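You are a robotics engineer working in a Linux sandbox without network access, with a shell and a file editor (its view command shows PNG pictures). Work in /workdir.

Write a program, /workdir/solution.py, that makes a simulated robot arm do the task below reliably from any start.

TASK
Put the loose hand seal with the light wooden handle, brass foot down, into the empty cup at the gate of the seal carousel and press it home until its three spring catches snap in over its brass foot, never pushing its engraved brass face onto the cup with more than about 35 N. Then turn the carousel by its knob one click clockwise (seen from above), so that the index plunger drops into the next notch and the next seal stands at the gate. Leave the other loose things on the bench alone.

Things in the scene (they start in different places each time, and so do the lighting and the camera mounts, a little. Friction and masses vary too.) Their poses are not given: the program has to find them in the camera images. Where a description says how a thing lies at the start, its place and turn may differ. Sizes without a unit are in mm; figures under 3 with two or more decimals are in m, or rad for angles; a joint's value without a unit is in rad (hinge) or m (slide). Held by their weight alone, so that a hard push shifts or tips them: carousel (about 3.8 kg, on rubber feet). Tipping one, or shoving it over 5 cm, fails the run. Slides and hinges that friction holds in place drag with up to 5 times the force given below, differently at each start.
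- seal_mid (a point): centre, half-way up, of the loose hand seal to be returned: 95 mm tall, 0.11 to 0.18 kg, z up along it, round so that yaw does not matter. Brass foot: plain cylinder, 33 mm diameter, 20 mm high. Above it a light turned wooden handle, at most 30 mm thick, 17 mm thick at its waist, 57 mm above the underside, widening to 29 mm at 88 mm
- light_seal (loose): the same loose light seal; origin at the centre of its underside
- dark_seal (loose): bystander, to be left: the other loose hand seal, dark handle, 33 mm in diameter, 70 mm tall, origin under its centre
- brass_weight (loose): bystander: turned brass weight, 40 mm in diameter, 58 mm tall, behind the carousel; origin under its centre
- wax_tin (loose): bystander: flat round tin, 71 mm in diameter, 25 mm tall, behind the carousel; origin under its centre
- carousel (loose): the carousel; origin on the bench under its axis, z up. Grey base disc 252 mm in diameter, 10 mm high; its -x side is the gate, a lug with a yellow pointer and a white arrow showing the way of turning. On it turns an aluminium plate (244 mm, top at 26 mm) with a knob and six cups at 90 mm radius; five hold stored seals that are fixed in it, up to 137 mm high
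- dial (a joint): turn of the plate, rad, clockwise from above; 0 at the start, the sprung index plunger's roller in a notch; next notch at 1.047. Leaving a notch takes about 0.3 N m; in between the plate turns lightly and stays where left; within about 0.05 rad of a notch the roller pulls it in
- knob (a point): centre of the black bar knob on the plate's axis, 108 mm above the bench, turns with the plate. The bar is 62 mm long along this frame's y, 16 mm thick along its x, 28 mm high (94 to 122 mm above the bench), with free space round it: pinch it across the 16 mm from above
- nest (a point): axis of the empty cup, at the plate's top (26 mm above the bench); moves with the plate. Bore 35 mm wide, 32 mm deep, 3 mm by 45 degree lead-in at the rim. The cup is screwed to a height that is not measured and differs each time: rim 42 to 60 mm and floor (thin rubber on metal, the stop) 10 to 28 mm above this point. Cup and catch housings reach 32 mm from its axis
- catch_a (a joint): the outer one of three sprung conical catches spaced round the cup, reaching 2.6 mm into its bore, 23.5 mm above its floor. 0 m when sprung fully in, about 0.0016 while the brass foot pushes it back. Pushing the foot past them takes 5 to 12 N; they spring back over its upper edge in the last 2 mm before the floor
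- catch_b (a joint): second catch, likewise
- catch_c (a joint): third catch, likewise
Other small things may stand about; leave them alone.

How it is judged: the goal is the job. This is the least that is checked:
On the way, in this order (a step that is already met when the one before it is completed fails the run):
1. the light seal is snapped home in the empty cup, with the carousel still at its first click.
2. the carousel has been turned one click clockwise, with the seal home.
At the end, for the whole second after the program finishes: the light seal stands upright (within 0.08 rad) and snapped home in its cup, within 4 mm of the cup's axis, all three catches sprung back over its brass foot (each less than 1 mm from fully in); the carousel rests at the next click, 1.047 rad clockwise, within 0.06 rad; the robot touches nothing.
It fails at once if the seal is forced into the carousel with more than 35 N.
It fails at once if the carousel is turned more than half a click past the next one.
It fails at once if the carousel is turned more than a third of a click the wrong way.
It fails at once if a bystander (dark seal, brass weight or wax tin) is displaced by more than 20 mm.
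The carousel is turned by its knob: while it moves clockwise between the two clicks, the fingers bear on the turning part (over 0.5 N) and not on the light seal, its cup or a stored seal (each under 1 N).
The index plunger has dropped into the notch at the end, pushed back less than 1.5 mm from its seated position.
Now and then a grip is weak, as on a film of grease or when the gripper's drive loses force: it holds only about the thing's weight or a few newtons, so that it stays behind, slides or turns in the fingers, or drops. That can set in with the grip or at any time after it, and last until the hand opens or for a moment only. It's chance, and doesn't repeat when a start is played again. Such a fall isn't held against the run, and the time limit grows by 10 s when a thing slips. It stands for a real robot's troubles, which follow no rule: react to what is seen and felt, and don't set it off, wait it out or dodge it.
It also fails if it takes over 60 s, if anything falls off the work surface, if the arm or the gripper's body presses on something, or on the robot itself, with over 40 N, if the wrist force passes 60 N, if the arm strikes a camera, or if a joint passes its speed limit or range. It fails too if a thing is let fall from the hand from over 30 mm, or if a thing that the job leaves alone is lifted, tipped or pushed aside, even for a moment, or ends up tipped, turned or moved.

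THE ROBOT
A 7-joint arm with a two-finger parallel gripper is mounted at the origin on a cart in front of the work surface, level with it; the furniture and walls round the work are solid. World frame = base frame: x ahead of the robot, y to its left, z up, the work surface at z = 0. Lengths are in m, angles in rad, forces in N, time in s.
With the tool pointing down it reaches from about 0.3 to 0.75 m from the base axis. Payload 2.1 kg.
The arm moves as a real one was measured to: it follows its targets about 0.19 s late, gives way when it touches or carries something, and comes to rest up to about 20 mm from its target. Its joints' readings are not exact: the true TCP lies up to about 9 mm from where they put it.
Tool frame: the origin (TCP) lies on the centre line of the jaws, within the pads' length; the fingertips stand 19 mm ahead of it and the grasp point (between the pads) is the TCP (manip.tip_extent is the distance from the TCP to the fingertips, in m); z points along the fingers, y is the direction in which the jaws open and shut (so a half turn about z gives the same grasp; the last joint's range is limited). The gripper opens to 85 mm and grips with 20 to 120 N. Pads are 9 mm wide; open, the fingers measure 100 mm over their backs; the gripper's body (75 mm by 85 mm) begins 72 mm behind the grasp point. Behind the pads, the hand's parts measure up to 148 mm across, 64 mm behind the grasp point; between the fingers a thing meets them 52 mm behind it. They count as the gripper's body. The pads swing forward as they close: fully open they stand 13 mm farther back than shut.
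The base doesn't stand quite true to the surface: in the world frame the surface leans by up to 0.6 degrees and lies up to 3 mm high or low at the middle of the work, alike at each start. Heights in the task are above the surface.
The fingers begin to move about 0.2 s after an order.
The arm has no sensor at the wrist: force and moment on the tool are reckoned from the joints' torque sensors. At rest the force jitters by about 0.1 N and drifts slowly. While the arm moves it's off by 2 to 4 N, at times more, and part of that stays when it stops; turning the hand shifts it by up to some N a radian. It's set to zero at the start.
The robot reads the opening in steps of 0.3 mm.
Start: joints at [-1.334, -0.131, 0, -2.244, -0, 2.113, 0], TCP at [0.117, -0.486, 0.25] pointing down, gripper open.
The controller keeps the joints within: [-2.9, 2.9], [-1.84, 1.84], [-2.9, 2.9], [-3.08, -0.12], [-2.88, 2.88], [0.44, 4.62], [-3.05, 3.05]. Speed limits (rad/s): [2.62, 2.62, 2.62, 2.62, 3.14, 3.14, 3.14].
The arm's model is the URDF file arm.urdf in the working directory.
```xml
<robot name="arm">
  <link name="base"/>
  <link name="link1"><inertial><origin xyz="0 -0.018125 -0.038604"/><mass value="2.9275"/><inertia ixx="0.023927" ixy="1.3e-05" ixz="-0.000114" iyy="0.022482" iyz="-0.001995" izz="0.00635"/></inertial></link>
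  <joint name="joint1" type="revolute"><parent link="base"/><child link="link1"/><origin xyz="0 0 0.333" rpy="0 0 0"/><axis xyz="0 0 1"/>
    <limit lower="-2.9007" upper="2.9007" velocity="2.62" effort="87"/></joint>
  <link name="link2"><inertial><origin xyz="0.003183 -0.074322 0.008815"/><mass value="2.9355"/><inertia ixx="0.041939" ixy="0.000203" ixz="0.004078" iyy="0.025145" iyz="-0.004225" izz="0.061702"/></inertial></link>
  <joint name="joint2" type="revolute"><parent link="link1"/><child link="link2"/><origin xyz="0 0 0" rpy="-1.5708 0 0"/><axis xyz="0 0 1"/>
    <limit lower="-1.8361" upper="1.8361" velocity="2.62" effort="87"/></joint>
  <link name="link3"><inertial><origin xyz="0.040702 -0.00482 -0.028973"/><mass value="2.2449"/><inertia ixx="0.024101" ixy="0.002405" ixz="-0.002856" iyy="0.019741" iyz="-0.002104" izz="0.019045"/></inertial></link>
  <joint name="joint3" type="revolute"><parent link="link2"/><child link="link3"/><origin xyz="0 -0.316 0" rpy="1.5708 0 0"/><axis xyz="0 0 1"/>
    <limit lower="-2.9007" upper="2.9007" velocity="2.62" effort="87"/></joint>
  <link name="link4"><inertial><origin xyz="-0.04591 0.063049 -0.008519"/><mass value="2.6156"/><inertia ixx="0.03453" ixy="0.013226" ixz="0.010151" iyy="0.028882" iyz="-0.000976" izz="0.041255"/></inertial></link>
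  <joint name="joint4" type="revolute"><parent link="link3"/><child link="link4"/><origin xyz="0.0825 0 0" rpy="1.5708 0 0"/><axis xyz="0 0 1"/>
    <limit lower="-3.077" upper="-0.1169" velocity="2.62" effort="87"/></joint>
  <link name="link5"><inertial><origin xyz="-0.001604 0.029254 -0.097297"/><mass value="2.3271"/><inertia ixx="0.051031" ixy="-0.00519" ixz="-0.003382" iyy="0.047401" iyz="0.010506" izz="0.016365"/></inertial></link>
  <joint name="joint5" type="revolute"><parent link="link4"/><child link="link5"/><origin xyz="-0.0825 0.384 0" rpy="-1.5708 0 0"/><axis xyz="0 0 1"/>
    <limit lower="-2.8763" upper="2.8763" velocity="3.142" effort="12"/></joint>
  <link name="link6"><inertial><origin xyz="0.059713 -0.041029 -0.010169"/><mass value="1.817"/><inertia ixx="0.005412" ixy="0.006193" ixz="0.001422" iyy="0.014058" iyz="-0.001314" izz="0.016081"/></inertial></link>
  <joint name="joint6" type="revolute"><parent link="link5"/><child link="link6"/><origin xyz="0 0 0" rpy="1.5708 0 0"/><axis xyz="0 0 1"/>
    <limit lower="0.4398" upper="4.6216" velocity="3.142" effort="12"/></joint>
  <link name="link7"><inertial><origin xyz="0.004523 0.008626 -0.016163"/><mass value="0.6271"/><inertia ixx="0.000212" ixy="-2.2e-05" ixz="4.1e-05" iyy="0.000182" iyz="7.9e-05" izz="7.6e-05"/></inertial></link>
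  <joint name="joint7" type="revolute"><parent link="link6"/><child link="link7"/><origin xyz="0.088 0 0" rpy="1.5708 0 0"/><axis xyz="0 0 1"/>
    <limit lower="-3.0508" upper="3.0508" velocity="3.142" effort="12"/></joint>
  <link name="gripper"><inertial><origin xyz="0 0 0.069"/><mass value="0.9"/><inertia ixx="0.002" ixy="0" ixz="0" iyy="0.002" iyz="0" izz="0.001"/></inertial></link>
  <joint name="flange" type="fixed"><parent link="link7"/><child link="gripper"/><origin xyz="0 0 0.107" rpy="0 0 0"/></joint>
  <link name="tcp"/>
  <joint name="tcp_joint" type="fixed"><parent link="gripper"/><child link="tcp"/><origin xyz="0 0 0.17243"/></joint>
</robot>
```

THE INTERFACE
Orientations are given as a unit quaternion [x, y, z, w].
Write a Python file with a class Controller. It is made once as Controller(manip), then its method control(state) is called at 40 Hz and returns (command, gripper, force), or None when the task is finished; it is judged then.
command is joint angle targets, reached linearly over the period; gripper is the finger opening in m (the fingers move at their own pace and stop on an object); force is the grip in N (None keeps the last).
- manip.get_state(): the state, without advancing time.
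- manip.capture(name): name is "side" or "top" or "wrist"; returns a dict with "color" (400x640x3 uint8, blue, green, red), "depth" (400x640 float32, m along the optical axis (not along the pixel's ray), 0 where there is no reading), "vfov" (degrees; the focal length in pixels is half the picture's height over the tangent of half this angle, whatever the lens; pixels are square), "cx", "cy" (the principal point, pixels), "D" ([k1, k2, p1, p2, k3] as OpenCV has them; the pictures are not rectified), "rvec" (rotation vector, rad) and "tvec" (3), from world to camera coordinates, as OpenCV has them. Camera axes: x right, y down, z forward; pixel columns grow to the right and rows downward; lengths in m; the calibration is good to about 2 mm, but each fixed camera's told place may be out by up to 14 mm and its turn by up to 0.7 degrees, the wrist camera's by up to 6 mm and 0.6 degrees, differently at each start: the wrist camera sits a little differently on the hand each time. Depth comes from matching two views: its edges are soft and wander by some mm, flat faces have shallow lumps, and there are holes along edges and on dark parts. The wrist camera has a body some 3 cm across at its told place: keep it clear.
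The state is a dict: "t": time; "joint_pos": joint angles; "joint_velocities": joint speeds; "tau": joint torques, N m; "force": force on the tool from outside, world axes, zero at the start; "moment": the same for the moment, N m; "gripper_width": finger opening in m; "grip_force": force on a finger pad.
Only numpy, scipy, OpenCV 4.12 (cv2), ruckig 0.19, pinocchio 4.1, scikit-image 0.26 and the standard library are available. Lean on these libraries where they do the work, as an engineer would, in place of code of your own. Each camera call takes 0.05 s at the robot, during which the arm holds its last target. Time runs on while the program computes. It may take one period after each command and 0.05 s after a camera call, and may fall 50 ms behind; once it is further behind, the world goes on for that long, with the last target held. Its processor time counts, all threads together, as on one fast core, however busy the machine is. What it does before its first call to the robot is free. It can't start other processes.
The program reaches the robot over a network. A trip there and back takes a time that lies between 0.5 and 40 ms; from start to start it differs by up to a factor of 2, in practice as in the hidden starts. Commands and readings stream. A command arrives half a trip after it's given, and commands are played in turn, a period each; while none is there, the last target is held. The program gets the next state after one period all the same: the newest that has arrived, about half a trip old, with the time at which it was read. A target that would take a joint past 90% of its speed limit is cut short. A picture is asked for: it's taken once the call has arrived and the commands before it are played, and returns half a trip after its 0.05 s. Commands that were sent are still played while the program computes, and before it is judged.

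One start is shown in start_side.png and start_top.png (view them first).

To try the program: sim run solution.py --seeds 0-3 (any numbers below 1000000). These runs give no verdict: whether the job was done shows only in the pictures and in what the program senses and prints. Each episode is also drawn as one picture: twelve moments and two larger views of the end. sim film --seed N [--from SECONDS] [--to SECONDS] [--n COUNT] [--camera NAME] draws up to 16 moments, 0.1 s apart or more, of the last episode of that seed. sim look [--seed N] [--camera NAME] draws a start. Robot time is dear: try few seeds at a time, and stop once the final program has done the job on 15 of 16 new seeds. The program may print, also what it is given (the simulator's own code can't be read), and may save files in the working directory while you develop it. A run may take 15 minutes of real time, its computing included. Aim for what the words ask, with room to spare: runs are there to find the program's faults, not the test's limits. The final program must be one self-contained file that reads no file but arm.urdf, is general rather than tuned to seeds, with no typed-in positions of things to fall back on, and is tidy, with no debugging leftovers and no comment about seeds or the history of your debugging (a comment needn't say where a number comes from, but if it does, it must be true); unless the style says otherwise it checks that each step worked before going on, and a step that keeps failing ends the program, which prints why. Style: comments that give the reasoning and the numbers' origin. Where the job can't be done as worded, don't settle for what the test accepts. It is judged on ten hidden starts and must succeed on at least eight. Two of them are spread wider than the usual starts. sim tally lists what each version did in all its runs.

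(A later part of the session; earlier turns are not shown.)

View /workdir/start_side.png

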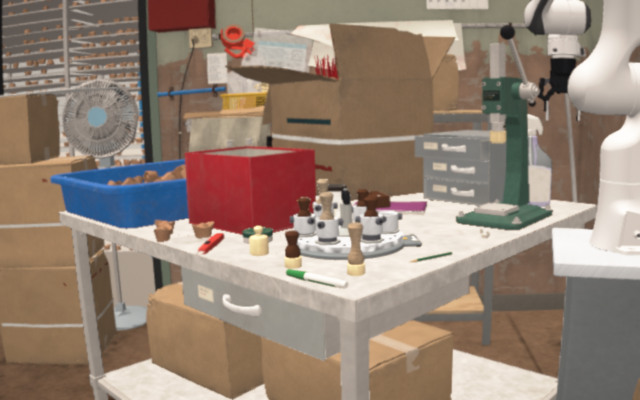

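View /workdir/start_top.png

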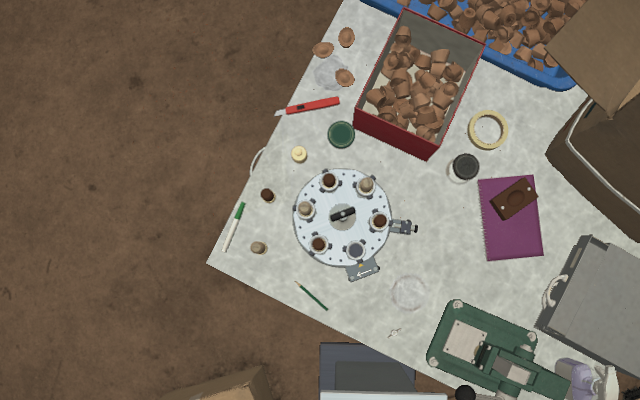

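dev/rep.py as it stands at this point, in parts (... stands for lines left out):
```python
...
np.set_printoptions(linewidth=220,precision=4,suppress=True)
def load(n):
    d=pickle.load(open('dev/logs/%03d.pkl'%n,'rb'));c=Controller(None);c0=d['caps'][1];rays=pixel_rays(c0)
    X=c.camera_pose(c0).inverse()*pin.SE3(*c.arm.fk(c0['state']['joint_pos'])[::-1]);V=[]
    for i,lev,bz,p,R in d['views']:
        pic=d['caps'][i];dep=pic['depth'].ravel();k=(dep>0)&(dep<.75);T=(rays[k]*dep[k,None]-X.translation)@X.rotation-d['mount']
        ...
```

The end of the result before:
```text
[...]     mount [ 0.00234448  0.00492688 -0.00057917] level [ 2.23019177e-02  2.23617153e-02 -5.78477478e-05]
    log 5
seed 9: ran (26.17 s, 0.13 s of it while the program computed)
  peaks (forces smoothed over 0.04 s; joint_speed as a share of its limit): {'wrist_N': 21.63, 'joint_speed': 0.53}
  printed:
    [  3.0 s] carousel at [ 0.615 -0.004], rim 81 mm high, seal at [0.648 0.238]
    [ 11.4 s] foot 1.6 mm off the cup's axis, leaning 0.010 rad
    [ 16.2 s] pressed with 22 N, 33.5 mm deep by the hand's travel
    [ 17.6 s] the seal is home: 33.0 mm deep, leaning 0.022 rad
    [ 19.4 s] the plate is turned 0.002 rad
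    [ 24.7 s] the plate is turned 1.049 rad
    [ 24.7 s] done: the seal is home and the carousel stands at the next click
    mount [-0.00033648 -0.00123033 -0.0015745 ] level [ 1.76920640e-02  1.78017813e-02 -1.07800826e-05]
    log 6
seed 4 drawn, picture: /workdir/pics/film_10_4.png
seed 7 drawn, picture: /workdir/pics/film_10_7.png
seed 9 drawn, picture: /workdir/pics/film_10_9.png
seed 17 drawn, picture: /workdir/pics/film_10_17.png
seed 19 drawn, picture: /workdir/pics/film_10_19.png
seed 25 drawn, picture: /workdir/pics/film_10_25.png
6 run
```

```bash
cd /workdir/dev; python show.py 1; cp v.png va.png; cp v2.png vb.png; python show.py 3
```

View /workdir/dev/va.png

View /workdir/dev/vb.png

View /workdir/dev/v2.png

View /workdir/pics/film_10_17.png

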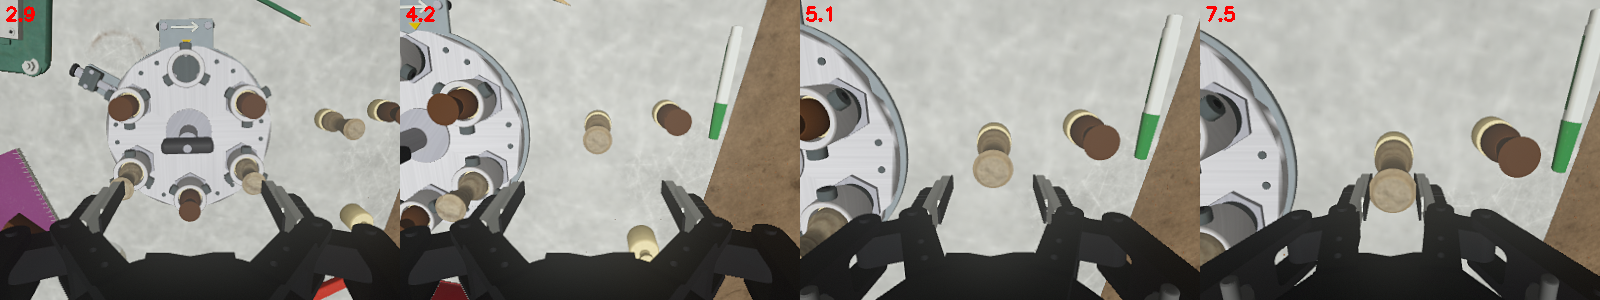

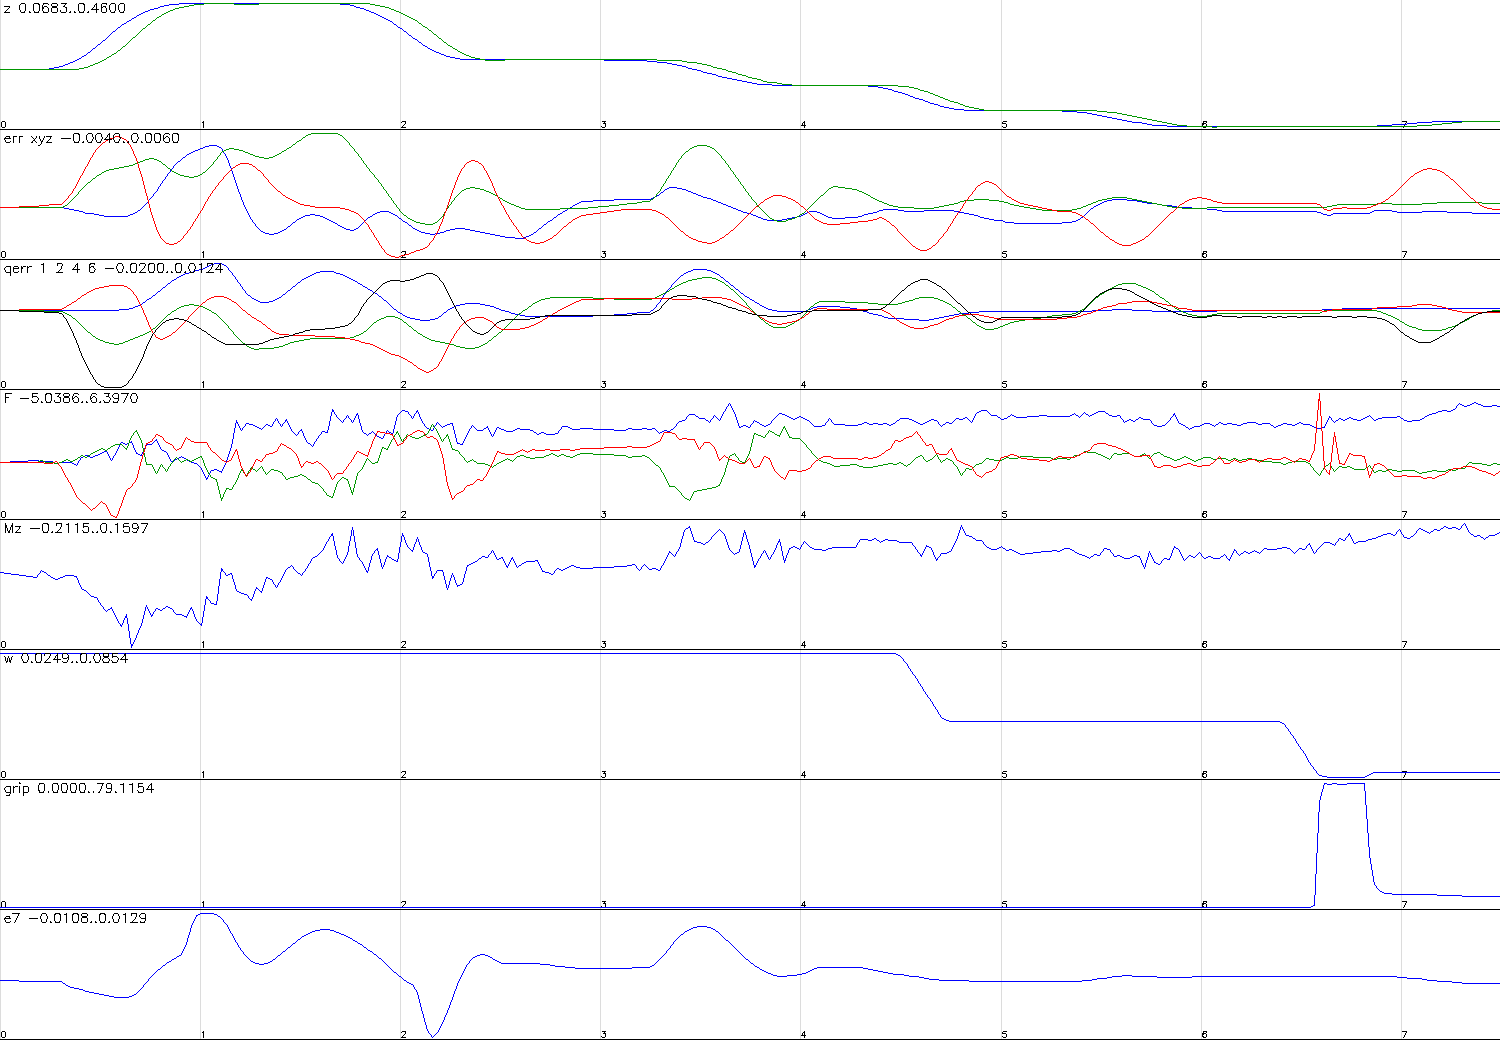

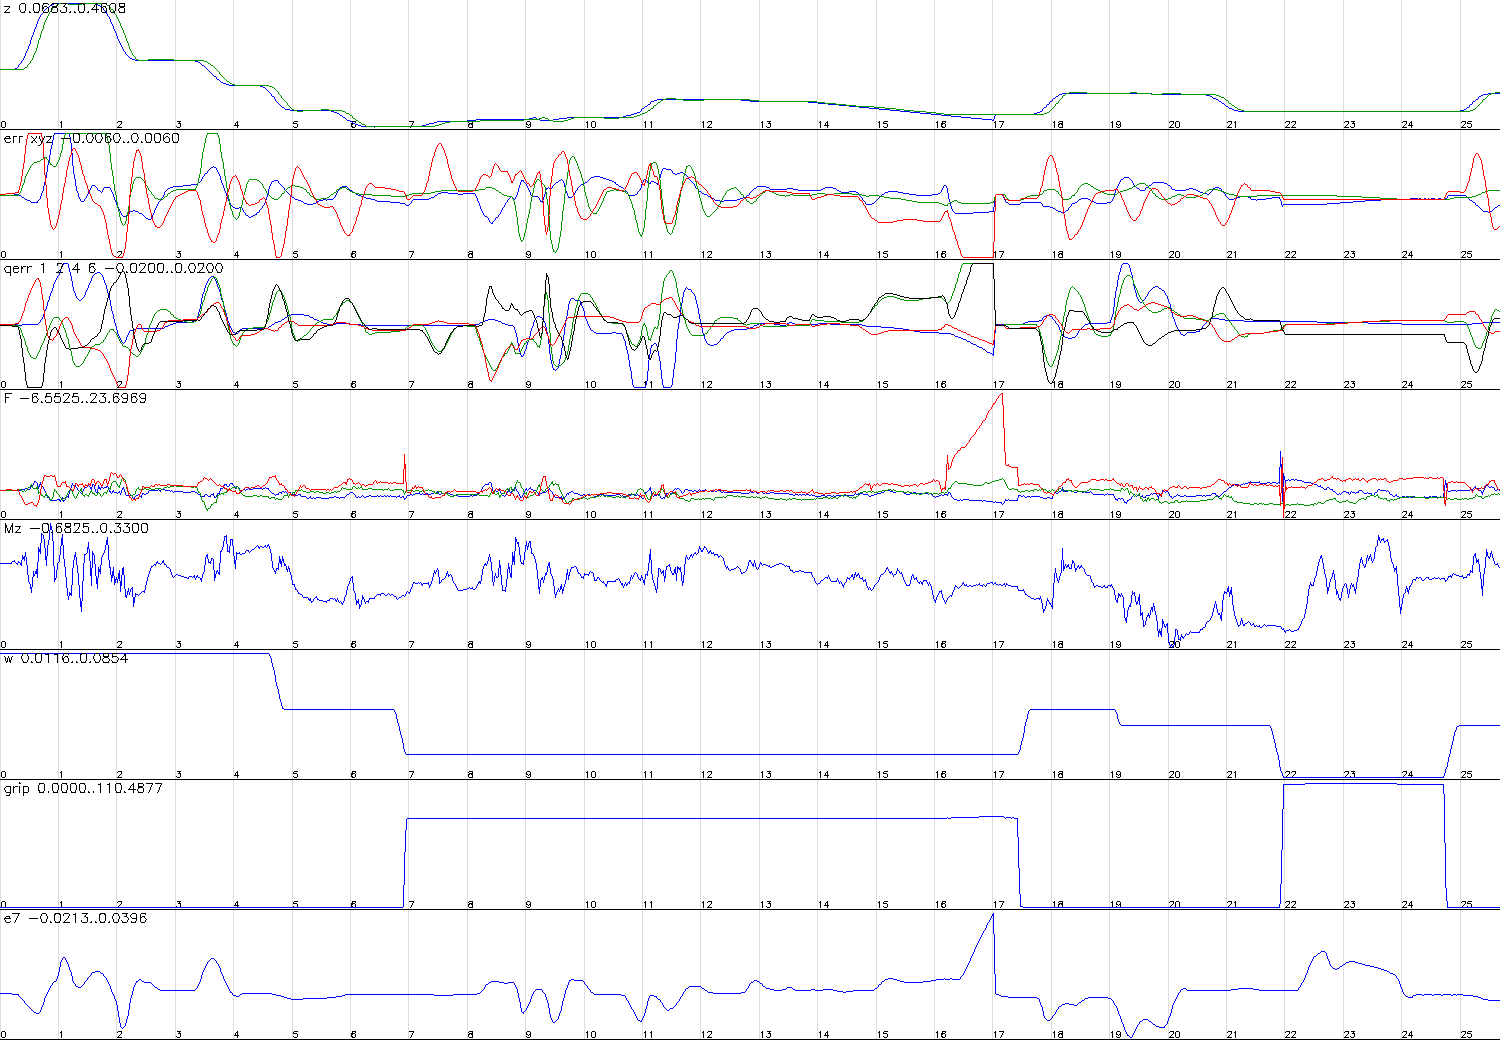

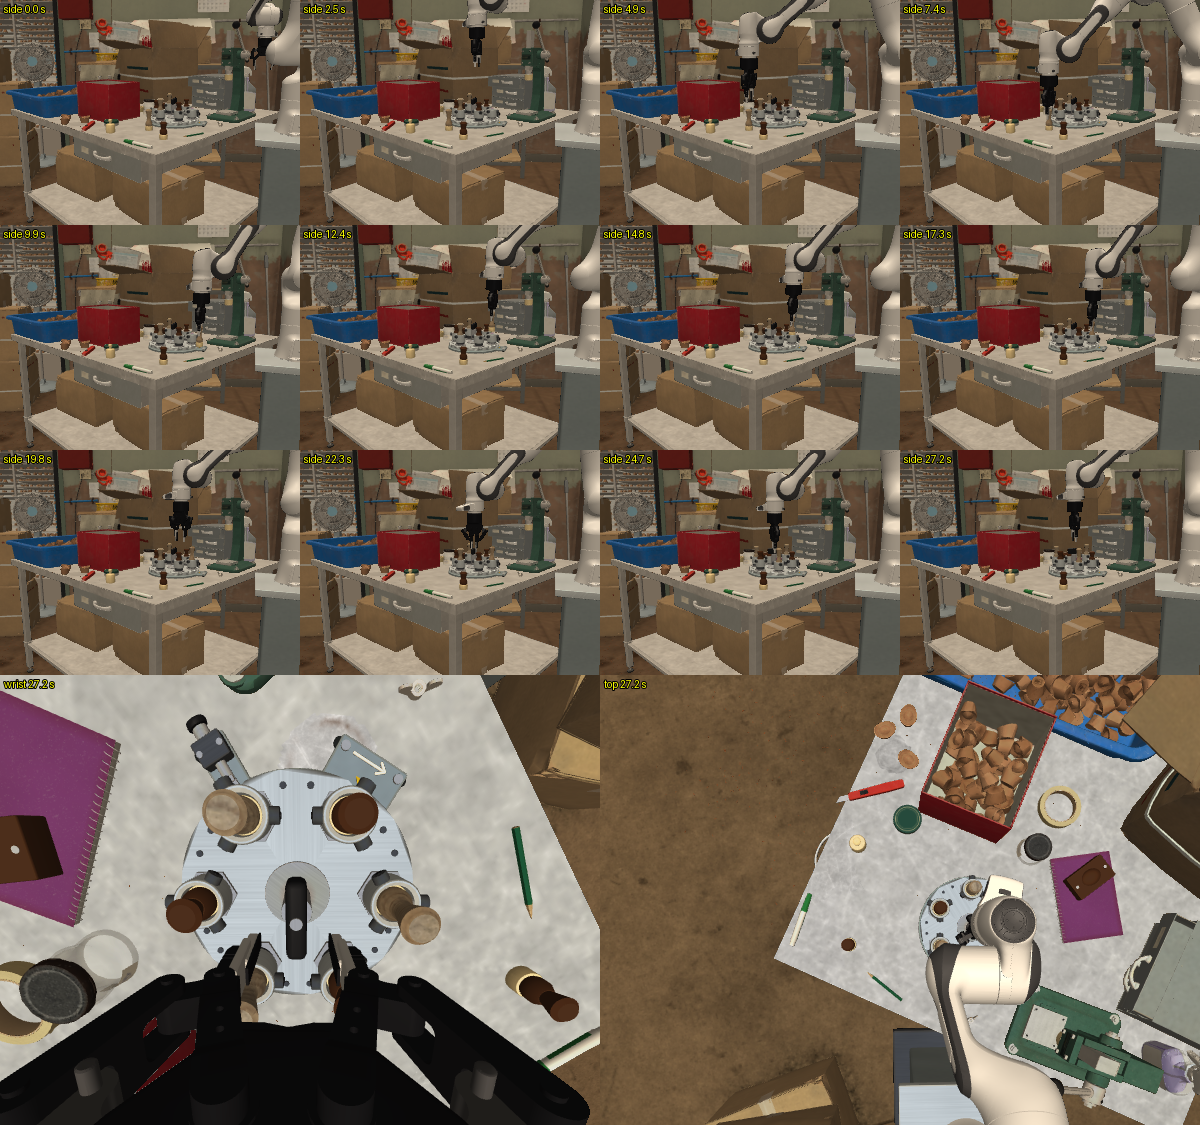

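```bash
cd /workdir/dev; python - <<'E'
from ed import *
sub('p1_arm.py',"times = np.maximum(times, length / len(times) / speed)","times = np.maximum(times, max(length / len(times) / speed, 1e-4))")
sub('p2_see.py',"def fit_cup(",'''def without_seal(points, foot, axis):
    height = (points - foot) @ axis
    radius = np.linalg.norm(points - foot - height[:, None] * axis, axis=1)
    return points[(height < -2 * MM) | (radius > FOOT_RADIUS + 1.2 * MM)]


def fit_cup(''',"FOOT_RADIUS = 16.5 * MM\n","HEAD_HEIGHT = 88 * MM\nFOOT_RADIUS = 16.5 * MM\n",
'''    def find_carousel(self):''','''    def inland(self):
        """For each cell, how far it is from the bench's edge."""
        bench = cv2.morphologyEx((self.z > -0.02).astype(np.uint8), cv2.MORPH_CLOSE, disc(0.03))
        return ndimage.distance_transform_edt(bench) * self.CELL

    def free_spot(self, wish, room):
        """The nearest bare, flat place on the bench with nothing tall within `room` of it."""
        free = (self.grown(0.022) < 5.5 * MM) & (self.grown(room) < 0.04) & (self.inland() > 0.04)
        if not free.any():
            raise Failure("there is no room to put the seal down")
        return self.best(np.where(free, -self.distance(wish), -np.inf))

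    def route(self, start, goal):
        """A path for the held seal's foot that stays just above whatever is under it, going
        round things rather than over them, so that a seal that slips does not fall far."""
        # Foot, fingertips, finger links: how far each reaches out, with a margin, and how high.
        parts = ((28 * MM, 0), (40 * MM, 48 * MM), (70 * MM, 105 * MM))
        under = np.max([self.grown(radius) - height for radius, height in parts], axis=0).clip(5 * MM)
        cost = 1 + (under / 0.03) ** 2 + 20 * (1 - self.inland() / 0.06).clip(0)
        cells = np.array(route_through_array(cost, self.cell(start), self.cell(goal))[0]).T
        route = rounded([start, *np.c_[self.place(cells), np.zeros(cells.shape[1])][1:-1], goal], 10 * MM,
                        flat=True)
        heights = under[self.cell(route)] + 15 * MM
        heights[np.hypot(*(route - goal)[:, :2].T) < 12 * MM] = goal[2]
        # Climb and sink by 10 mm a step, early enough to be up when an obstacle is reached.
        apart = np.abs(np.subtract.outer(*[np.arange(len(route))] * 2))
        route[:, 2] = (heights - 10 * MM * np.maximum(apart - 1, 0)).max(1)
        return route

    def find_carousel(self):''')
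sub('p2_see.py','''        route = rounded([start, *np.c_[self.place(cells), np.zeros(cells.shape[1])][1:-1], goal], 10 * MM,
                        flat=True)
''','''        route = rounded([at_height(p, 0) for p in (start, *self.place(cells)[1:-1], goal)], 10 * MM)
''')
E
cat > p3_job.py <<'E'


# ------------------------------------------------------------------------------ the job

# The 45 mm pads reach from 51 to 96 mm up the seal: its head lies on them with 37 mm to
# slide before it is out, and at home the fingertips stay 19 mm above the cup's rim.
HEAD_BEHIND_TCP = 18 * MM
SEAL_OPENING = 52 * MM
SEAL_GRIP = 80.0
# The fingertips reach 23 mm down the bar, and the hand's links stay above the tallest seal.
KNOB_GRIP_HEIGHT = 118 * MM
KNOB_OPENING = 42 * MM
KNOB_GRIP = 110.0           # 9 mm pads then carry 1 N m, three times what a notch takes
PRESS_FORCE = 21.0          # between the catches' 12 N and the limit of 35; readings err by 4 N
PRESS_SPEED = 0.018         # at 1 N/mm the force grows by 2 N while an order is under way
BUMP_FORCE = 16.0           # well over the readings' error, well under what shoves the carousel
HOVER = 14 * MM             # foot above rim on arriving at the cup
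SAFE_HEIGHT = 0.2           # TCP height at which the empty hand clears every seal (149 mm)
SURVEY_HEIGHT = 0.28        # from here the wrist camera has the whole carousel in view
TRANSIT_HEIGHT = 0.46       # the hand passes outside the press, the forearm 0.1 m over its lever
ATTEMPTS = 5


class Controller:
    def __init__(self, manip):
        self.manip = manip
        self.arm = Arm()
        self.state = None
        self.opening, self.grip = 0.085, 40.0
        self.held_width = None          # finger opening when the present grip was taken
        self.carrying = False           # the seal would fall if the hand opened
        self.foot_in_hand = self.axis_in_hand = None
        self.level = np.eye(3)          # base frame to bench frame: a tilt of the hand ...
        self.bench_z = 0.0              # ... and a height
        self.rays = self.tcp_in_camera = self.mount_error = None    # the wrist camera
        self.map = None                 # everything on the bench except the light seal
        self.foot = None                # centre of the seal's underside, as last known
        self.centre = self.rim = None   # the carousel's axis; the centre of the empty cup's rim
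        self.gate_yaw = None            # heading from cup to knob: the camera looks in from the gate
        self.dial = 0.0
        self.job = self.run()

    def control(self, state):
        self.state = state
        try:
            next(self.job)
        except StopIteration:
            return None
        except Failure as failure:
            self.say(f"giving up: {failure}")
            return None
        return self.arm.command(state), self.opening, self.grip

    def say(self, text):
        print(f"[{self.state['t']:5.1f} s] {text}")

    def run(self):
        self.relax()
        yield from self.insist(self.survey_from_above, "surveying the bench")
        yield from self.go_to_carousel()
        yield from self.insist(self.measure_carousel, "measuring the carousel")
        yield from self.insist(self.return_seal, "returning the seal")
        yield from self.insist(self.index_carousel, "turning the carousel")
        self.say("done: the seal is home and the carousel stands at the next click")

    def insist(self, step, name):
        """Repeat a step, which begins by looking how things stand, until it has worked."""
        for _ in range(ATTEMPTS):
            try:
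                return (yield from step())
            except Failure as failure:
                self.say(f"{name}: {failure}")
            yield from self.back_off()
        raise Failure(f"{name} failed {ATTEMPTS} times")

    def back_off(self):
        """After a failed step: let go, without dropping anything, and get clear."""
        self.relax()
        if self.carrying and self.holding():
            yield from self.set_down()
        yield from self.open(max(self.opening, SEAL_OPENING))
        yield from self.withdraw()

    # ---- moving

    def pose(self, q):
        position, rotation = self.arm.fk(np.asarray(q))
        return position - self.bench_z * UP, self.level @ rotation

    def joints_for(self, position, rotation, q):
        return self.arm.ik(position + self.bench_z * UP, self.level.T @ rotation, q)

    def plan(self, q, corners, rotation=None, rounding=8 * MM):
        """The joint path from q through the corners, the hand turning evenly, and its length."""
        position, start = self.pose(q)
        line = rounded([position, *corners], rounding)
        turn = np.zeros(3) if rotation is None else pin.log3(rotation @ start.T)
        length = np.linalg.norm(np.diff(line, axis=0), axis=1).sum()
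        count = max(int(length / 0.012), int(np.linalg.norm(turn) / 0.06), 7)
        shares = np.linspace(0, 1, count + 1)[1:]
        # Short moves are the precise ones; they leave the elbow alone.
        swing = self.elbow_for(line[-1]) - q[2] if length > 0.08 else 0.0
        path = [q]
        for share, point in zip(shares, CubicSpline(np.linspace(0, 1, len(line)), line)(shares)):
            guess = path[-1] + np.eye(7)[2] * swing / count
            path.append(self.joints_for(point, pin.exp3(share * turn) @ start, guess))
        if np.abs(np.diff(path, axis=0)).max() > 0.35:
            raise Failure("the way leads through a singular pose")
        return np.array(path), length

    def elbow_for(self, position):
        """The third joint's angle for working at a place. Close to the base the wrist, 88 mm
        inboard of the TCP, can come up against the press's lever on its right. The upper arm
        leans back there, so that turning this joint takes elbow and wrist to the left."""
        wrist = position - 0.088 * along(heading(position))
        crowded = self.map.z[self.map.distance(wrist) < 0.125].max() > 0.38
        return 0.8 if crowded and np.hypot(*position[:2]) < 0.46 else 0.0

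    def clearance(self, q, opening):
        """The least distance from hand and wrist to anything in the map."""
        position, rotation = self.pose(q)
        wrist = np.array([self.arm.data.oMi[joint].act(np.array(offset)) for joint, offset in
                          ((7, (0, 0, 0.05)), (7, (0, 0, 0)), (6, (0, 0, 0)), (5, (0, 0.07, 0)))])
        cells = np.nonzero((self.map.distance((position + wrist[2]) / 2) < 0.28) & (self.map.z > 0.02))
        places, tops = self.map.place(cells), self.map.z[cells]
        points = np.concatenate([np.c_[places, tops * share] for share in (1, 0.75, 0.5)])
        # Boxes in the tool frame round the fingers, their links, and the body with the camera.
        middles = MM * np.array([[0, 0, -10], [0, 0, -75], [-22, 0, -150]])
        halves = MM * np.array([[8, opening / 2 / MM + 14, 30], [20, 72, 35], [70, 45, 50]])
        outside = np.abs((points - position) @ rotation - middles[:, None]) - halves[:, None]
        hand = np.linalg.norm(np.maximum(outside, 0), axis=2).min(initial=1.0)
        arm = np.linalg.norm(points - wrist[:, None], axis=2).min(initial=wrist[:, 2].min()) - 0.065
        return min(hand, arm)

    def move(self, *corners, rotation=None, speed=0.35, rounding=8 * MM, watch=None):
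        """Take the TCP through the corners; stop on a bump, or if `watch` objects."""
        path, length = self.plan(self.arm.q, corners, rotation, rounding)
        recent = deque([np.array(self.state["force"])], maxlen=40)
        for q in self.arm.timed(path, length, speed):
            self.arm.q = q
            yield
            # The force reading drifts as the arm turns, so it is compared with a second ago.
            recent.append(np.array(self.state["force"]))
            if np.linalg.norm(recent[-1] - recent[0]) > BUMP_FORCE and np.linalg.norm(recent[-1]) > BUMP_FORCE:
                raise Failure("the hand ran into something")
            if watch:
                watch()

    def withdraw(self, height=SAFE_HEIGHT):
        """Draw the open hand back along its fingers, off whatever it held, and then up."""
        position, rotation = self.pose(self.arm.q)
        if position[2] < height - 2 * MM:
            back = position - rotation[:, 2] * min(0.06, height - position[2])
            yield from self.move(back, at_height(back, height))

    def wait(self, seconds):
        for _ in range(int(round(seconds / DT))):
            yield

    def settle(self, tolerance):
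        """Wait until the hand has come to rest at its target, or as near as it will get."""
        yield from self.wait(Arm.LAG + DT)
        jac = self.arm.jacobian(self.arm.q, self.arm.tcp)[:3]
        for _ in range(24):
            if (np.linalg.norm(jac @ self.arm.error) < tolerance
                    and np.linalg.norm(jac @ self.state["joint_velocities"]) < 0.01):
                return
            yield

    def relax(self):
        """Make the place where the arm is its target, so that it stops moving and pushing."""
        self.arm.q = np.array(self.state["joint_pos"])
        self.arm.history.clear()
        self.arm.pressing = False

    # ---- the fingers

    def close(self, force, thickness):
        """Close the fingers on a thing and check that it is as thick as expected."""
        self.opening, self.grip = 0.0, force
        self.arm.touching = True
        yield from self.wait(0.3)
        widths = deque(maxlen=5)
        for _ in range(50):
            widths.append(self.state["gripper_width"])
            if len(widths) == 5 and np.ptp(widths) < 0.5 * MM and widths[-1] < thickness + 4 * MM:
                break
            yield
        self.held_width = widths[-1]
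        if not -9 * MM < self.held_width - thickness < 4 * MM:      # the pads give by up to 5 mm
            raise Failure(f"the fingers closed on {self.held_width / MM:.0f} mm, not {thickness / MM:.0f}")
        self.check_grip()

    def open(self, opening):
        self.opening, self.held_width, self.carrying = opening, None, False
        for _ in range(60):
            if self.state["gripper_width"] > opening - 3 * MM:
                self.arm.touching = False
                return
            yield
        raise Failure("the fingers do not open")

    def holding(self):
        return self.state["gripper_width"] > self.held_width - 12 * MM

    def grip_is_weak(self):
        return self.state["grip_force"] < 0.4 * self.grip

    def check_held(self):
        if not self.holding():
            raise Failure("it slipped out of the fingers")

    def check_grip(self):
        self.check_held()
        if self.grip_is_weak():
            raise Failure(f"the grip has fallen to {self.state['grip_force']:.0f} N")

    # ---- looking

    def survey_from_above(self):
        """Map the bench with the top camera, and note the wrist camera's told place on the hand."""
        picture = self.manip.capture("top")
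        pose = camera_pose(picture)
        points = camera_points(picture, pixel_rays(picture)) @ pose.rotation.T + pose.translation
        normal, origin = bench_plane(points, np.array([0.52, 0.0, 0.0]))    # middle of the arm's reach
        self.map = HeightMap((points - origin) @ rotation_onto(normal, UP).T + at_height(origin, 0))
        self.centre, self.rim = self.map.find_carousel()
        self.gate_yaw = heading(self.centre - self.rim)
        self.foot = self.map.find_seal(self.centre)
        self.map.z[self.map.distance(self.foot) < 0.027] = 0.0

        picture = self.manip.capture("wrist")
        position, rotation = self.arm.fk(np.array(self.manip.get_state()["joint_pos"]))
        self.rays = pixel_rays(picture)
        self.tcp_in_camera = camera_pose(picture).inverse() * pin.SE3(rotation, position)
        yield

    def look(self, tolerance=4 * MM):
        """A wrist picture's points in the bench frame, the hand itself left out, and the hand's
        pose. The bench in the picture sets the frame level afresh: joint errors tilt the hand
        by a degree or two, differently from place to place."""
        yield from self.settle(tolerance)
        picture, opening = self.manip.capture("wrist"), self.state["gripper_width"]
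        points = camera_points(picture, self.rays, 0.75)
        points = (points - self.tcp_in_camera.translation) @ self.tcp_in_camera.rotation
        if self.mount_error is None:
            self.mount_error = mount_error(points, opening)
        points -= self.mount_error
        x, y, z = points.T
        fingers = (z < 26 * MM) & (np.abs(x) < 16 * MM) & (np.abs(np.abs(y) - opening / 2 - 10 * MM) < 12 * MM)
        points = points[(z > -36 * MM) & ~fingers]

        hand = camera_pose(picture) * self.tcp_in_camera
        position, rotation = hand.translation - self.bench_z * UP, self.level @ hand.rotation
        normal, origin = bench_plane(points[::5] @ rotation.T + position, position)
        self.level = rotation_onto(normal, UP) @ self.level
        self.bench_z += origin[2]
        position, rotation = position - origin[2] * UP, self.level @ hand.rotation
        return points @ rotation.T + position, position, rotation

    def loose_seal(self, points):
        """The seal's foot and axis, however it stands or lies: it is what the map lacks."""
        points = near(points[(points[:, 2] > 6 * MM) & (points[:, 2] < 0.19)], self.foot, 0.35)
        known = np.maximum(self.map.grown(12 * MM), 0)
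        new = points[points[:, 2] > known[self.map.cell(points)] + 8 * MM]
        density = np.zeros(HeightMap.SHAPE)
        np.add.at(density, self.map.cell(new), 1)
        labels = ndimage.label(density >= 3, np.ones((3, 3)))[0][self.map.cell(new)]
        sizes = np.bincount(labels, minlength=2)[1:]
        for label in np.argsort(-sizes)[:3]:
            if sizes[label] < 150:
                break
            blob = new[labels == label + 1]
            top = blob[blob[:, 2] > np.percentile(blob[:, 2], 95) - 8 * MM].mean(0)
            fits = [fit_seal(blob, top - SEAL_HEIGHT * UP, UP)] if top[2] > 0.08 else []
            if not fits or fits[0][2] < 0.85:
                middle = blob.mean(0) - 8 * MM * UP
                length = np.linalg.svd(blob - blob.mean(0), full_matrices=False)[2][0]
                fits += [fit_seal(blob, middle - axis * SEAL_HEIGHT / 2, axis) for axis in (length, -length)]
            foot, axis, quality = max(fits, key=lambda fit: fit[2])
            if quality > 0.75:
                self.foot = foot
                return foot, axis
        raise Failure("the seal is not in sight")

    def held_seal(self, points, position, rotation):
        """The held seal's foot and axis; it may have slid or swung since it was gripped."""
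        axis = rotation @ self.axis_in_hand
        head = position + rotation @ self.foot_in_hand + HEAD_HEIGHT * axis
        across = unit(rotation[:, 1] - axis * (axis @ rotation[:, 1]))
        held = points[np.abs((points - head) @ across) < 20 * MM]
        held = held[np.linalg.norm(held - head, axis=1) < 0.13]
        held = held[held[:, 2] > np.maximum(self.map.grown(10 * MM), 0)[self.map.cell(held)] + 4 * MM]
        if len(held) > 300:
            # Start from the head where it was, and from wherever the seal's top end now is.
            heights = (held - head) @ axis
            slid = head + (np.percentile(heights, 97) - 7 * MM) * axis
            lower = held[heights <= np.percentile(heights, 30)].mean(0)
            fits = []
            for start, direction in ((head, axis), (slid, axis), (slid, unit(slid - lower))):
                fits.append(fit_seal(held, start - HEAD_HEIGHT * direction, direction))
                if fits[-1][2] > 0.88:
                    break
            foot, axis, quality = max(fits, key=lambda fit: fit[2])
            if quality > 0.75:
                self.note_grip(foot, axis, position, rotation)
                return foot, axis
        raise Failure("the seal cannot be made out in the fingers")

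    def note_grip(self, foot, axis, position, rotation):
        self.foot = foot
        self.foot_in_hand, self.axis_in_hand = rotation.T @ (foot - position), rotation.T @ axis

    # ---- the way there

    def go_to_carousel(self):
        """Straight up, round over the clutter, and down to where the carousel fills the view."""
        start = self.pose(self.arm.q)[0]
        arc = [at_height(np.hypot(*start[:2]) * along(angle), TRANSIT_HEIGHT)
               for angle in np.linspace(heading(start), heading(self.centre), 7, endpoint=False)]
        yield from self.move(*arc, at_height(self.centre, TRANSIT_HEIGHT - 0.05), at_height(self.centre, SURVEY_HEIGHT),
                             rotation=pointing_down(self.gate_yaw), speed=0.6, rounding=0.05)

    def measure_carousel(self):
        points, _, _ = yield from self.look()
        centre, rim = HeightMap(points).find_carousel()
        rim = fit_cup(points, rim)
        centre, bar = fit_plate(points, centre)
        gate_yaw = nearest_half_turn(bar + np.pi / 2, heading(centre - rim))
        if np.hypot(*(rim + CUP_CIRCLE * along(gate_yaw) - centre)[:2]) > 5 * MM:
            raise Failure("the empty cup is not square to the knob and 90 mm from it")
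        # The top camera's pose is out by up to 2 cm at the bench; shift its map to agree.
        shift = at_height(centre + rim - self.centre - self.rim, 0) / 2
        self.map.corner += shift[:2]
        self.foot += shift
        self.centre, self.rim, self.gate_yaw = centre, rim, gate_yaw
        self.say(f"carousel at {np.round(centre[:2], 3)}, rim {rim[2] / MM:.0f} mm high, "
                 f"seal at {np.round(self.foot[:2], 3)}")

    # ---- the seal

    def return_seal(self):
        foot, axis = yield from self.find_seal()
        if axis[2] < np.cos(0.6):
            yield from self.stand_up(foot, axis)
            foot, axis = yield from self.find_seal()
        depth = self.depth_in_cup(foot)
        yield from self.grip_head(foot, axis, pointing_down(self.roomiest_yaw(foot)), HEAD_BEHIND_TCP)
        if depth > 12 * MM:         # an earlier try left it between the catches: push on from there
            yield from self.press_home()
        else:
            yield from self.carry_to_cup()
            yield from self.insert()
        yield from self.check_home()

    def depth_in_cup(self, foot):
        return self.rim[2] - foot[2] if np.hypot(*(foot - self.rim)[:2]) < 10 * MM else -np.inf

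    def find_seal(self):
        """Look where the seal was last known to be; failing that, from higher up, both ways round."""
        place, yaw = self.foot, self.gate_yaw
        for height, turn in ((SAFE_HEIGHT, 0), (0.34, 0), (0.34, 1.5), (0.34, 0), (0.34, -1.5)):
            yield from self.move(at_height(place, height), rotation=pointing_down(yaw + turn), speed=0.5)
            points, _, _ = yield from self.look()
            with suppress(Failure):
                return self.loose_seal(points)
        raise Failure("the seal is nowhere to be seen")

    def roomiest_yaw(self, foot):
        """The hand's heading for gripping a standing seal: as at the gate, unless that is tight."""
        position, room = foot + (HEAD_HEIGHT - HEAD_BEHIND_TCP) * UP, {}
        for turn in np.radians([0, 20, -20, 40, -40, 60, -60, 80, -80]):
            yaw = self.gate_yaw + turn
            room[yaw] = self.clearance(self.joints_for(position, pointing_down(yaw), self.arm.q), SEAL_OPENING)
            if room[yaw] > 15 * MM or self.depth_in_cup(foot) > -5 * MM:
                return yaw
        return max(room, key=room.get)

    def grip_head(self, foot, axis, rotation, behind):
        """Stop with the fingertips just short of the seal's head, measure again from there, and
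        take hold with the head `behind` the TCP."""
        self.opening = SEAL_OPENING
        forward, head = rotation[:, 2], foot + HEAD_HEIGHT * axis
        yield from self.move(*self.approach(self.arm.q, head, rotation), rotation=rotation)
        points, _, _ = yield from self.look()
        foot, axis = self.loose_seal(points)
        if np.linalg.norm(foot + HEAD_HEIGHT * axis - head) > 20 * MM:
            raise Failure("the seal is not in front of the fingers")
        head = foot + HEAD_HEIGHT * axis
        position = head + behind * forward
        yield from self.move(head - 25 * MM * forward, position, rotation=rotation, speed=0.15, rounding=4 * MM)
        yield from self.settle(1 * MM)
        yield from self.close(SEAL_GRIP, 29 * MM)
        self.note_grip(foot, axis, position, rotation)

    def approach(self, q, head, rotation):
        """Corners that bring the fingertips to within 15 mm of the middle of the seal's head."""
        before = head - rotation[:, 2] * max(36 * MM, (0.06 - head[2]) / -rotation[2, 2])
        return at_height(before, max(self.pose(q)[0][2] - 0.02, before[2])), before

    def upright(self, rotation):
        """The hand's orientation nearest to this one in which the held seal is upright."""
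        return rotation_onto(rotation @ self.axis_in_hand, UP) @ rotation

    def move_seal(self, route, rotation, speed, watch):
        """Take the held seal's foot along a route, the hand turning to the given orientation."""
        try:
            yield from self.move(*(np.array(route) - rotation @ self.foot_in_hand),
                                 rotation=rotation, speed=speed, rounding=5 * MM, watch=watch)
        finally:
            position, rotation = self.pose(self.state["joint_pos"])
            self.foot = position + rotation @ self.foot_in_hand

    def carry_to_cup(self):
        """Over the bench a failing grip stops the move, and the seal is put down. Over the
        carousel the cup is the nearest safe place, so there the hand goes on while it holds."""
        self.arm.touching, self.carrying = False, True
        stood = self.foot
        yield from self.move_seal([stood + 20 * MM * UP], self.pose(self.arm.q)[1], 0.1, self.check_grip)
        foot, _ = self.held_seal(*(yield from self.look()))
        if foot[2] < stood[2] + 12 * MM:
            raise Failure("the seal stayed behind")
        route = self.map.route(foot, self.rim + HOVER * UP)
        # Pause where the climb on to the carousel begins, to see that the grip has not shifted.
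        low = np.flatnonzero(route[:, 2] < 36 * MM)
        pause = low[-1] if len(low) and low[-1] > 8 else 0
        at_gate = pointing_down(self.gate_yaw)
        if pause:
            yield from self.move_seal(route[:pause + 1], self.upright(at_gate), 0.2, self.check_grip)
            foot, _ = self.held_seal(*(yield from self.look()))
            self.check_grip()
            if foot[2] < route[pause, 2] - 8 * MM:
                raise Failure("the seal is sliding down in the fingers")
        yield from self.move_seal(route[pause:], self.upright(at_gate), 0.25, self.check_held)

    def insert(self):
        """With foot and rim in one picture, correct until the foot is over the bore; then press."""
        for _ in range(6):
            points, position, rotation = yield from self.look(1 * MM)
            self.check_held()
            foot, axis = self.held_seal(points, position, rotation)
            self.rim = fit_cup(without_seal(points, foot, axis), self.rim)
            miss, lean = np.hypot(*(foot - self.rim)[:2]), np.arccos(axis[2])
            self.say(f"the foot is {miss / MM:.1f} mm off the cup's axis and leans by {lean:.3f} rad")
            # A small correction lands well within the 3 mm lead-in; a large one is checked again.
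            close = miss < 2.5 * MM and lean < 0.04
            height = min(foot[2] - self.rim[2], 7 * MM) if close else 10 * MM
            yield from self.move_seal([self.rim + height * UP], self.upright(pointing_down(self.gate_yaw)),
                                      0.08, self.check_held)
            if close:
                yield from self.settle(0.7 * MM)
                if (yield from self.press_home()):
                    return
        raise Failure("the foot will not enter the cup")

    def press_home(self):
        """Lower the seal slowly, through the catches, until the floor pushes back, and let go.
        If the foot lands on the rim instead, lift it again and return False."""
        start, rotation = self.pose(self.arm.q)
        forces = deque(maxlen=3)
        for _ in range(3):
            yield
            forces.append(self.state["force"][2])
        zero, target = np.mean(forces), start
        self.arm.pressing = True
        while True:
            target = target - PRESS_SPEED * DT * UP
            self.arm.q = self.joints_for(target, rotation, self.arm.q)
            yield
            forces.append(self.state["force"][2])
            push = np.mean(forces) - zero
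            position = self.pose(self.state["joint_pos"])[0]
            depth = self.rim[2] - (position + rotation @ self.foot_in_hand)[2]
            self.arm.touching |= depth > -1 * MM
            self.carrying &= depth < 5 * MM         # from here on the cup holds it up
            if self.carrying and push > 14:
                self.say("the foot stands on the rim")
                self.relax()
                yield from self.move(start + 4 * MM * UP, speed=0.08)
                self.arm.touching = False
                return False
            # Beyond the cup's depth the fingers must be sliding; 10 mm on they are still 9 mm off
            # the rim. A target 35 mm below the hand means a push that the readings have missed.
            if (push > PRESS_FORCE or depth > CUP_DEPTH + 10 * MM or position[2] - target[2] > 35 * MM
                    or not self.carrying and self.grip_is_weak()):
                break
        self.say(f"pressed with {push:.0f} N, {depth / MM:.1f} mm deep by the hand's travel")
        self.foot = self.rim - min(depth, CUP_DEPTH) * UP
        self.relax()
        yield from self.wait(0.15)
        yield from self.open(SEAL_OPENING)
        return True

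    def check_home(self):
        """The catches close in the last 2 mm, so the foot has to be seen to be on the floor."""
        yield from self.withdraw(self.foot[2] + SEAL_HEIGHT + 42 * MM)
        points, _, _ = yield from self.look()
        foot, axis = self.loose_seal(points)
        self.rim = fit_cup(without_seal(points, foot, axis), self.rim)
        depth, lean = self.depth_in_cup(foot), np.arccos(axis[2])
        report = f"{depth / MM:.1f} mm deep, leaning by {lean:.3f} rad"
        if depth < CUP_DEPTH - 0.7 * MM or lean > 0.07:     # a seated seal reads 32.5 to 33 mm
            raise Failure(f"the seal is not home ({report})")
        self.say(f"the seal is home: {report}")

    # ---- a seal that has slipped

    def set_down(self):
        """Stand the held seal on the nearest bare piece of bench, or in the cup if it is over it."""
        self.arm.touching = False
        with suppress(Failure):
            self.held_seal(*(yield from self.look()))
        if not self.holding():
            return
        if np.hypot(*(self.foot - self.rim)[:2]) < 4 * MM:
            route = [self.rim - 6 * MM * UP]
        elif self.foot[2] < 4 * MM:
            route = [at_height(self.foot, -1 * MM)]
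        else:
            spot = self.map.free_spot(self.foot, 0.04)
            route = [*self.map.route(self.foot, spot + 10 * MM * UP), spot - 2 * MM * UP]
        with suppress(Failure):     # it has met the bench early, or is gone: either way let go
            yield from self.move_seal(route, self.upright(self.pose(self.arm.q)[1]), 0.12, self.check_held)
            yield from self.settle(2 * MM)
        self.relax()

    def stand_up(self, foot, axis):
        """Grip a fallen seal's head with the hand leaning back from it, lift it clear, tip the
        hand a quarter turn so that the foot hangs down, and stand it on the bench."""
        self.say("the seal has fallen over; standing it up")
        grasp, spot, placing = self.plan_stand_up(foot, axis)
        yield from self.grip_head(foot, axis, grasp, self.LYING_GRIP)
        self.arm.touching, self.carrying = False, True
        lifted, over = self.stand_up_corners(self.pose(self.arm.q)[0], spot, placing, self.foot_in_hand)
        yield from self.move(at_height(lifted, lifted[2] - 0.01), watch=self.check_held)
        yield from self.move(over, rotation=placing, watch=self.check_held)
        for height in (25 * MM, -2 * MM):
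            self.held_seal(*(yield from self.look()))
            yield from self.move_seal([spot + height * UP], self.upright(placing), 0.25 if height > 0 else 0.05,
                                      self.check_held)
        yield from self.settle(2 * MM)
        self.relax()
        yield from self.open(SEAL_OPENING)
        yield from self.withdraw()

    LYING_GRIP = -9 * MM        # the head 10 mm up the pads leaves the fingertips 4 mm off the bench

    @staticmethod
    def stand_up_corners(position, spot, placing, foot_in_hand):
        """Where the TCP is before and after tipping: high enough for the foot to clear the seals."""
        return at_height(position, 0.26), at_height(spot - placing @ foot_in_hand, 0.26)

    def plan_stand_up(self, foot, axis):
        """Find hand orientations for taking up and putting down, and a spot, that the arm can
        reach with room to spare. The less the hand leans at first, the more it must afterwards."""
        head = foot + HEAD_HEIGHT * axis
        spots = [self.map.free_spot(foot, room) for room in (0.06, 0.11)]
        for lean, skew in product(np.radians([45, 30, 15, 0]), (0, 0.35, -0.35)):
            grasp = pointing_down(heading(axis) + skew) @ pin.exp3(np.array([0, -lean, 0]))
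            position = head + self.LYING_GRIP * grasp[:, 2]
            foot_in_hand = grasp.T @ (foot - position)
            try:
                q = self.plan(self.arm.q, [*self.approach(self.arm.q, head, grasp), position], grasp)[0]
                if min(self.clearance(pose, SEAL_OPENING) for pose in q[[-1, -4, -8]]) < 5 * MM:
                    continue
                q = self.plan(q[-1], [at_height(position, 0.25)])[0][-1]
            except Failure:
                continue
            for turn, spot in product((0, 0.6, -0.6, 1.2, -1.2, 1.8, -1.8), spots):
                placing = pin.exp3(turn * UP) @ rotation_onto(axis, UP) @ grasp
                with suppress(Failure):
                    over = self.stand_up_corners(position, spot, placing, foot_in_hand)[1]
                    tipping = self.plan(q, [over], placing)[0]
                    down = self.plan(tipping[-1], [spot - placing @ foot_in_hand])[0]
                    if min(self.clearance(pose, SEAL_OPENING) for pose in (down[-1], *tipping[::-12])) > 12 * MM:
                        return grasp, spot, placing
        raise Failure("the hand cannot get at the fallen seal")

    # ---- the knob

    def index_carousel(self):
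        # Within 0.05 rad of a notch the roller pulls the plate in, so within 0.025 it has dropped.
        yield from self.measure_dial()
        if abs(self.dial - CLICK) > 0.025:
            yield from self.turn_knob()
            yield from self.measure_dial()
        if abs(self.dial - CLICK) > 0.025:
            raise Failure("the plate is not at the next notch")

    def across_knob(self):
        """The hand's orientation with its jaws across the bar. Of the two, this one has the last
        joint moving towards the middle of its range as the plate turns."""
        return pointing_down(self.gate_yaw + np.pi / 2 - self.dial)

    def measure_dial(self):
        self.opening = KNOB_OPENING
        position = self.pose(self.arm.q)[0]
        over = at_height(self.centre, self.rim[2] - CUP_DEPTH + SEAL_HEIGHT + 42 * MM)
        yield from self.move(at_height(position, max(position[2], over[2])), over, rotation=self.across_knob())
        points, _, _ = yield from self.look()
        self.centre, bar = fit_plate(points, self.centre)
        self.dial = nearest_half_turn(self.gate_yaw + np.pi / 2 - bar, CLICK / 2)
        self.say(f"the plate is turned by {self.dial:.3f} rad")

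    def turn_knob(self):
        """Pinch the bar at its middle and turn the last joint, which then lies on the plate's axis."""
        position = at_height(self.centre, KNOB_GRIP_HEIGHT)
        yield from self.move(position + 32 * MM * UP, position, rotation=self.across_knob(),
                             speed=0.15, rounding=4 * MM)
        yield from self.settle(1 * MM)
        yield from self.close(KNOB_GRIP, 16 * MM)
        start, before = self.arm.q, self.dial
        turn = CLICK - before       # with the hand pointing down, the joint counts clockwise too
        for share in np.linspace(0, 1, int((0.5 + 1.5 * abs(turn)) / DT)):
            self.arm.q = start + np.eye(7)[6] * turn * share ** 2 * (3 - 2 * share)
            yield
            self.dial = before + self.state["joint_pos"][6] - start[6]
            self.check_grip()
            if self.state["gripper_width"] > self.held_width + 3 * MM:      # levered apart by the bar
                raise Failure("the knob is turning in the fingers")
            if abs(self.arm.error[6]) > 0.08:       # some 3 N m
                raise Failure("the plate is jammed")
        yield from self.wait(0.35)
        self.dial = CLICK
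        yield from self.open(KNOB_OPENING)
E
python - <<'E'
from ed import *
sub('p1_arm.py',"from collections import deque\n","from collections import deque\nfrom contextlib import suppress\nfrom itertools import product\n")
between('p1_arm.py',"def wrap(","def heading",'''def nearest_half_turn(angle, reference):
    """The angle, give or take half turns, that is nearest to the reference."""
    return angle + np.pi * round((reference - angle) / np.pi)


''')
between('p2_see.py',"def told_points(","def mount_error",'''def camera_points(picture, rays, farthest=3.0):
    depth = picture["depth"].ravel()
    seen = (depth > 0) & (depth < farthest)
    return rays[seen] * depth[seen, None]


def camera_pose(picture):
    """The camera's told pose in the base frame."""
    rotation = cv2.Rodrigues(np.asarray(picture["rvec"], float))[0]
    return pin.SE3(rotation, np.array(picture["tvec"], float).ravel()).inverse()


''')
sub('p3_job.py','''    LYING_GRIP = -9 * MM        # the head 10 mm up the pads leaves the fingertips 4 mm off the bench

''','','self.LYING_GRIP','LYING_HEAD_BEHIND_TCP',"SEAL_OPENING = 52","LYING_HEAD_BEHIND_TCP = -9 * MM     # 10 mm up the pads: the fingertips stay 4 mm off the bench\nSEAL_OPENING = 52")
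between('p3_job.py',"    @staticmethod\n    def stand_up_corners","    def plan_stand_up","")
sub('p3_job.py','''        lifted, over = self.stand_up_corners(self.pose(self.arm.q)[0], spot, placing, self.foot_in_hand)
        yield from self.move(at_height(lifted, lifted[2] - 0.01), watch=self.check_held)
        yield from self.move(over, rotation=placing, watch=self.check_held)
''','''        yield from self.move(at_height(self.pose(self.arm.q)[0], TIPPING_HEIGHT), watch=self.check_held)
        yield from self.move(at_height(spot - placing @ self.foot_in_hand, TIPPING_HEIGHT),
                             rotation=placing, watch=self.check_held)
''',"at_height(position, 0.25)","at_height(position, TIPPING_HEIGHT)",'''                    over = self.stand_up_corners(position, spot, placing, foot_in_hand)[1]
                    tipping = self.plan(q, [over], placing)[0]
                    down = self.plan(tipping[-1], [spot - placing @ foot_in_hand])[0]
''','''                    standing = spot - placing @ foot_in_hand
                    tipping = self.plan(q, [at_height(standing, TIPPING_HEIGHT)], placing)[0]
                    down = self.plan(tipping[-1], [standing])[0]
''',"SURVEY_HEIGHT = 0.28 ","TIPPING_HEIGHT = 0.26       # the same with a seal hanging from the fingers\nSURVEY_HEIGHT = 0.28 ")
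sub('rep.py','c.camera_pose','camera_pose')
E
sh build.sh
cat > t4.py <<'E'
# offline: stand-up planning for seals lying all round, and the held-seal fit on the logged slip
exec(open('rep.py').read());import time
d,c,V=load(1);v=V[-1];c.foot_in_hand=np.array([0,0,.07]);c.axis_in_hand=-UP;print(c.held_seal(v['P'],v['p'],v['R']))
for n in (0,3):
  d,c,V=load(n);c.gate_yaw=heading(c.centre-c.rim)
  for place in (c.centre+.19*along(c.gate_yaw+1.9),c.centre+.2*along(c.gate_yaw+2.7),np.array([.56,.31,0])):
    out=[]
    for h in np.arange(-3,3.1,.75):
        a=along(h);foot=at_height(place,.0165)-.047*a
        c.arm.q=c.arm.ik(at_height(place,.2),pointing_down(c.gate_yaw),np.array([.3,0,0,-2.2,0,2.2,0]));t0=time.process_time()
        try:
            g,s,p=c.plan_stand_up(foot,a);out.append('%d/%d %.1fs'%(np.degrees(np.arccos(-g[2,2]))+.5,np.degrees(np.arccos(-p[2,2]))+.5,time.process_time()-t0))
            assert g[:,2]@a<1e-6
        except Failure as e: out.append('FAIL %.1fs'%(time.process_time()-t0))
    print(place,out)
E
OMP_NUM_THREADS=1 python t4.py
```

```text
(array([ 0.5737,  0.2302, -0.0008]), array([ 0.0104, -0.0011,  0.9999]))
[0.4093 0.1942 0.1221] ['45/48 0.4s', '30/60 0.3s', '0/90 0.7s', '0/90 0.6s', 'FAIL 0.5s', '15/75 0.9s', '15/76 0.6s', '45/45 0.2s', '45/45 0.4s']
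[0.3433 0.0572 0.1221] ['0/90 0.7s', '0/90 0.7s', '15/75 0.4s', '30/62 0.3s', '0/90 0.9s', '15/76 0.7s', '45/45 0.5s', '45/45 0.2s', 'FAIL 1.4s']
[0.56 0.31 0.  ] ['FAIL 2.5s', '0/90 0.8s', '15/75 0.5s', '45/45 0.2s', '15/75 0.5s', '15/75 1.1s', '30/60 0.8s', '45/45 0.2s', 'FAIL 2.6s']
[0.4731 0.1539 0.    ] ['45/48 0.3s', '0/90 1.0s', '0/90 0.7s', 'FAIL 1.0s', '45/45 0.2s', '30/62 0.5s', '30/60 0.9s', '45/45 0.3s', '45/45 0.4s']
[0.3534 0.06   0.    ] ['0/90 0.7s', '0/90 0.6s', '15/76 0.4s', '15/75 0.5s', '0/90 0.8s', '45/48 0.5s', '45/45 0.5s', '45/45 0.2s', 'FAIL 1.5s']
[0.56 0.31 0.  ] ['FAIL 0.5s', 'FAIL 0.6s', '45/48 0.3s', '45/45 0.2s', '15/75 0.4s', '15/75 0.3s', '45/48 0.2s', '45/45 0.2s', 'FAIL 0.5s']
```

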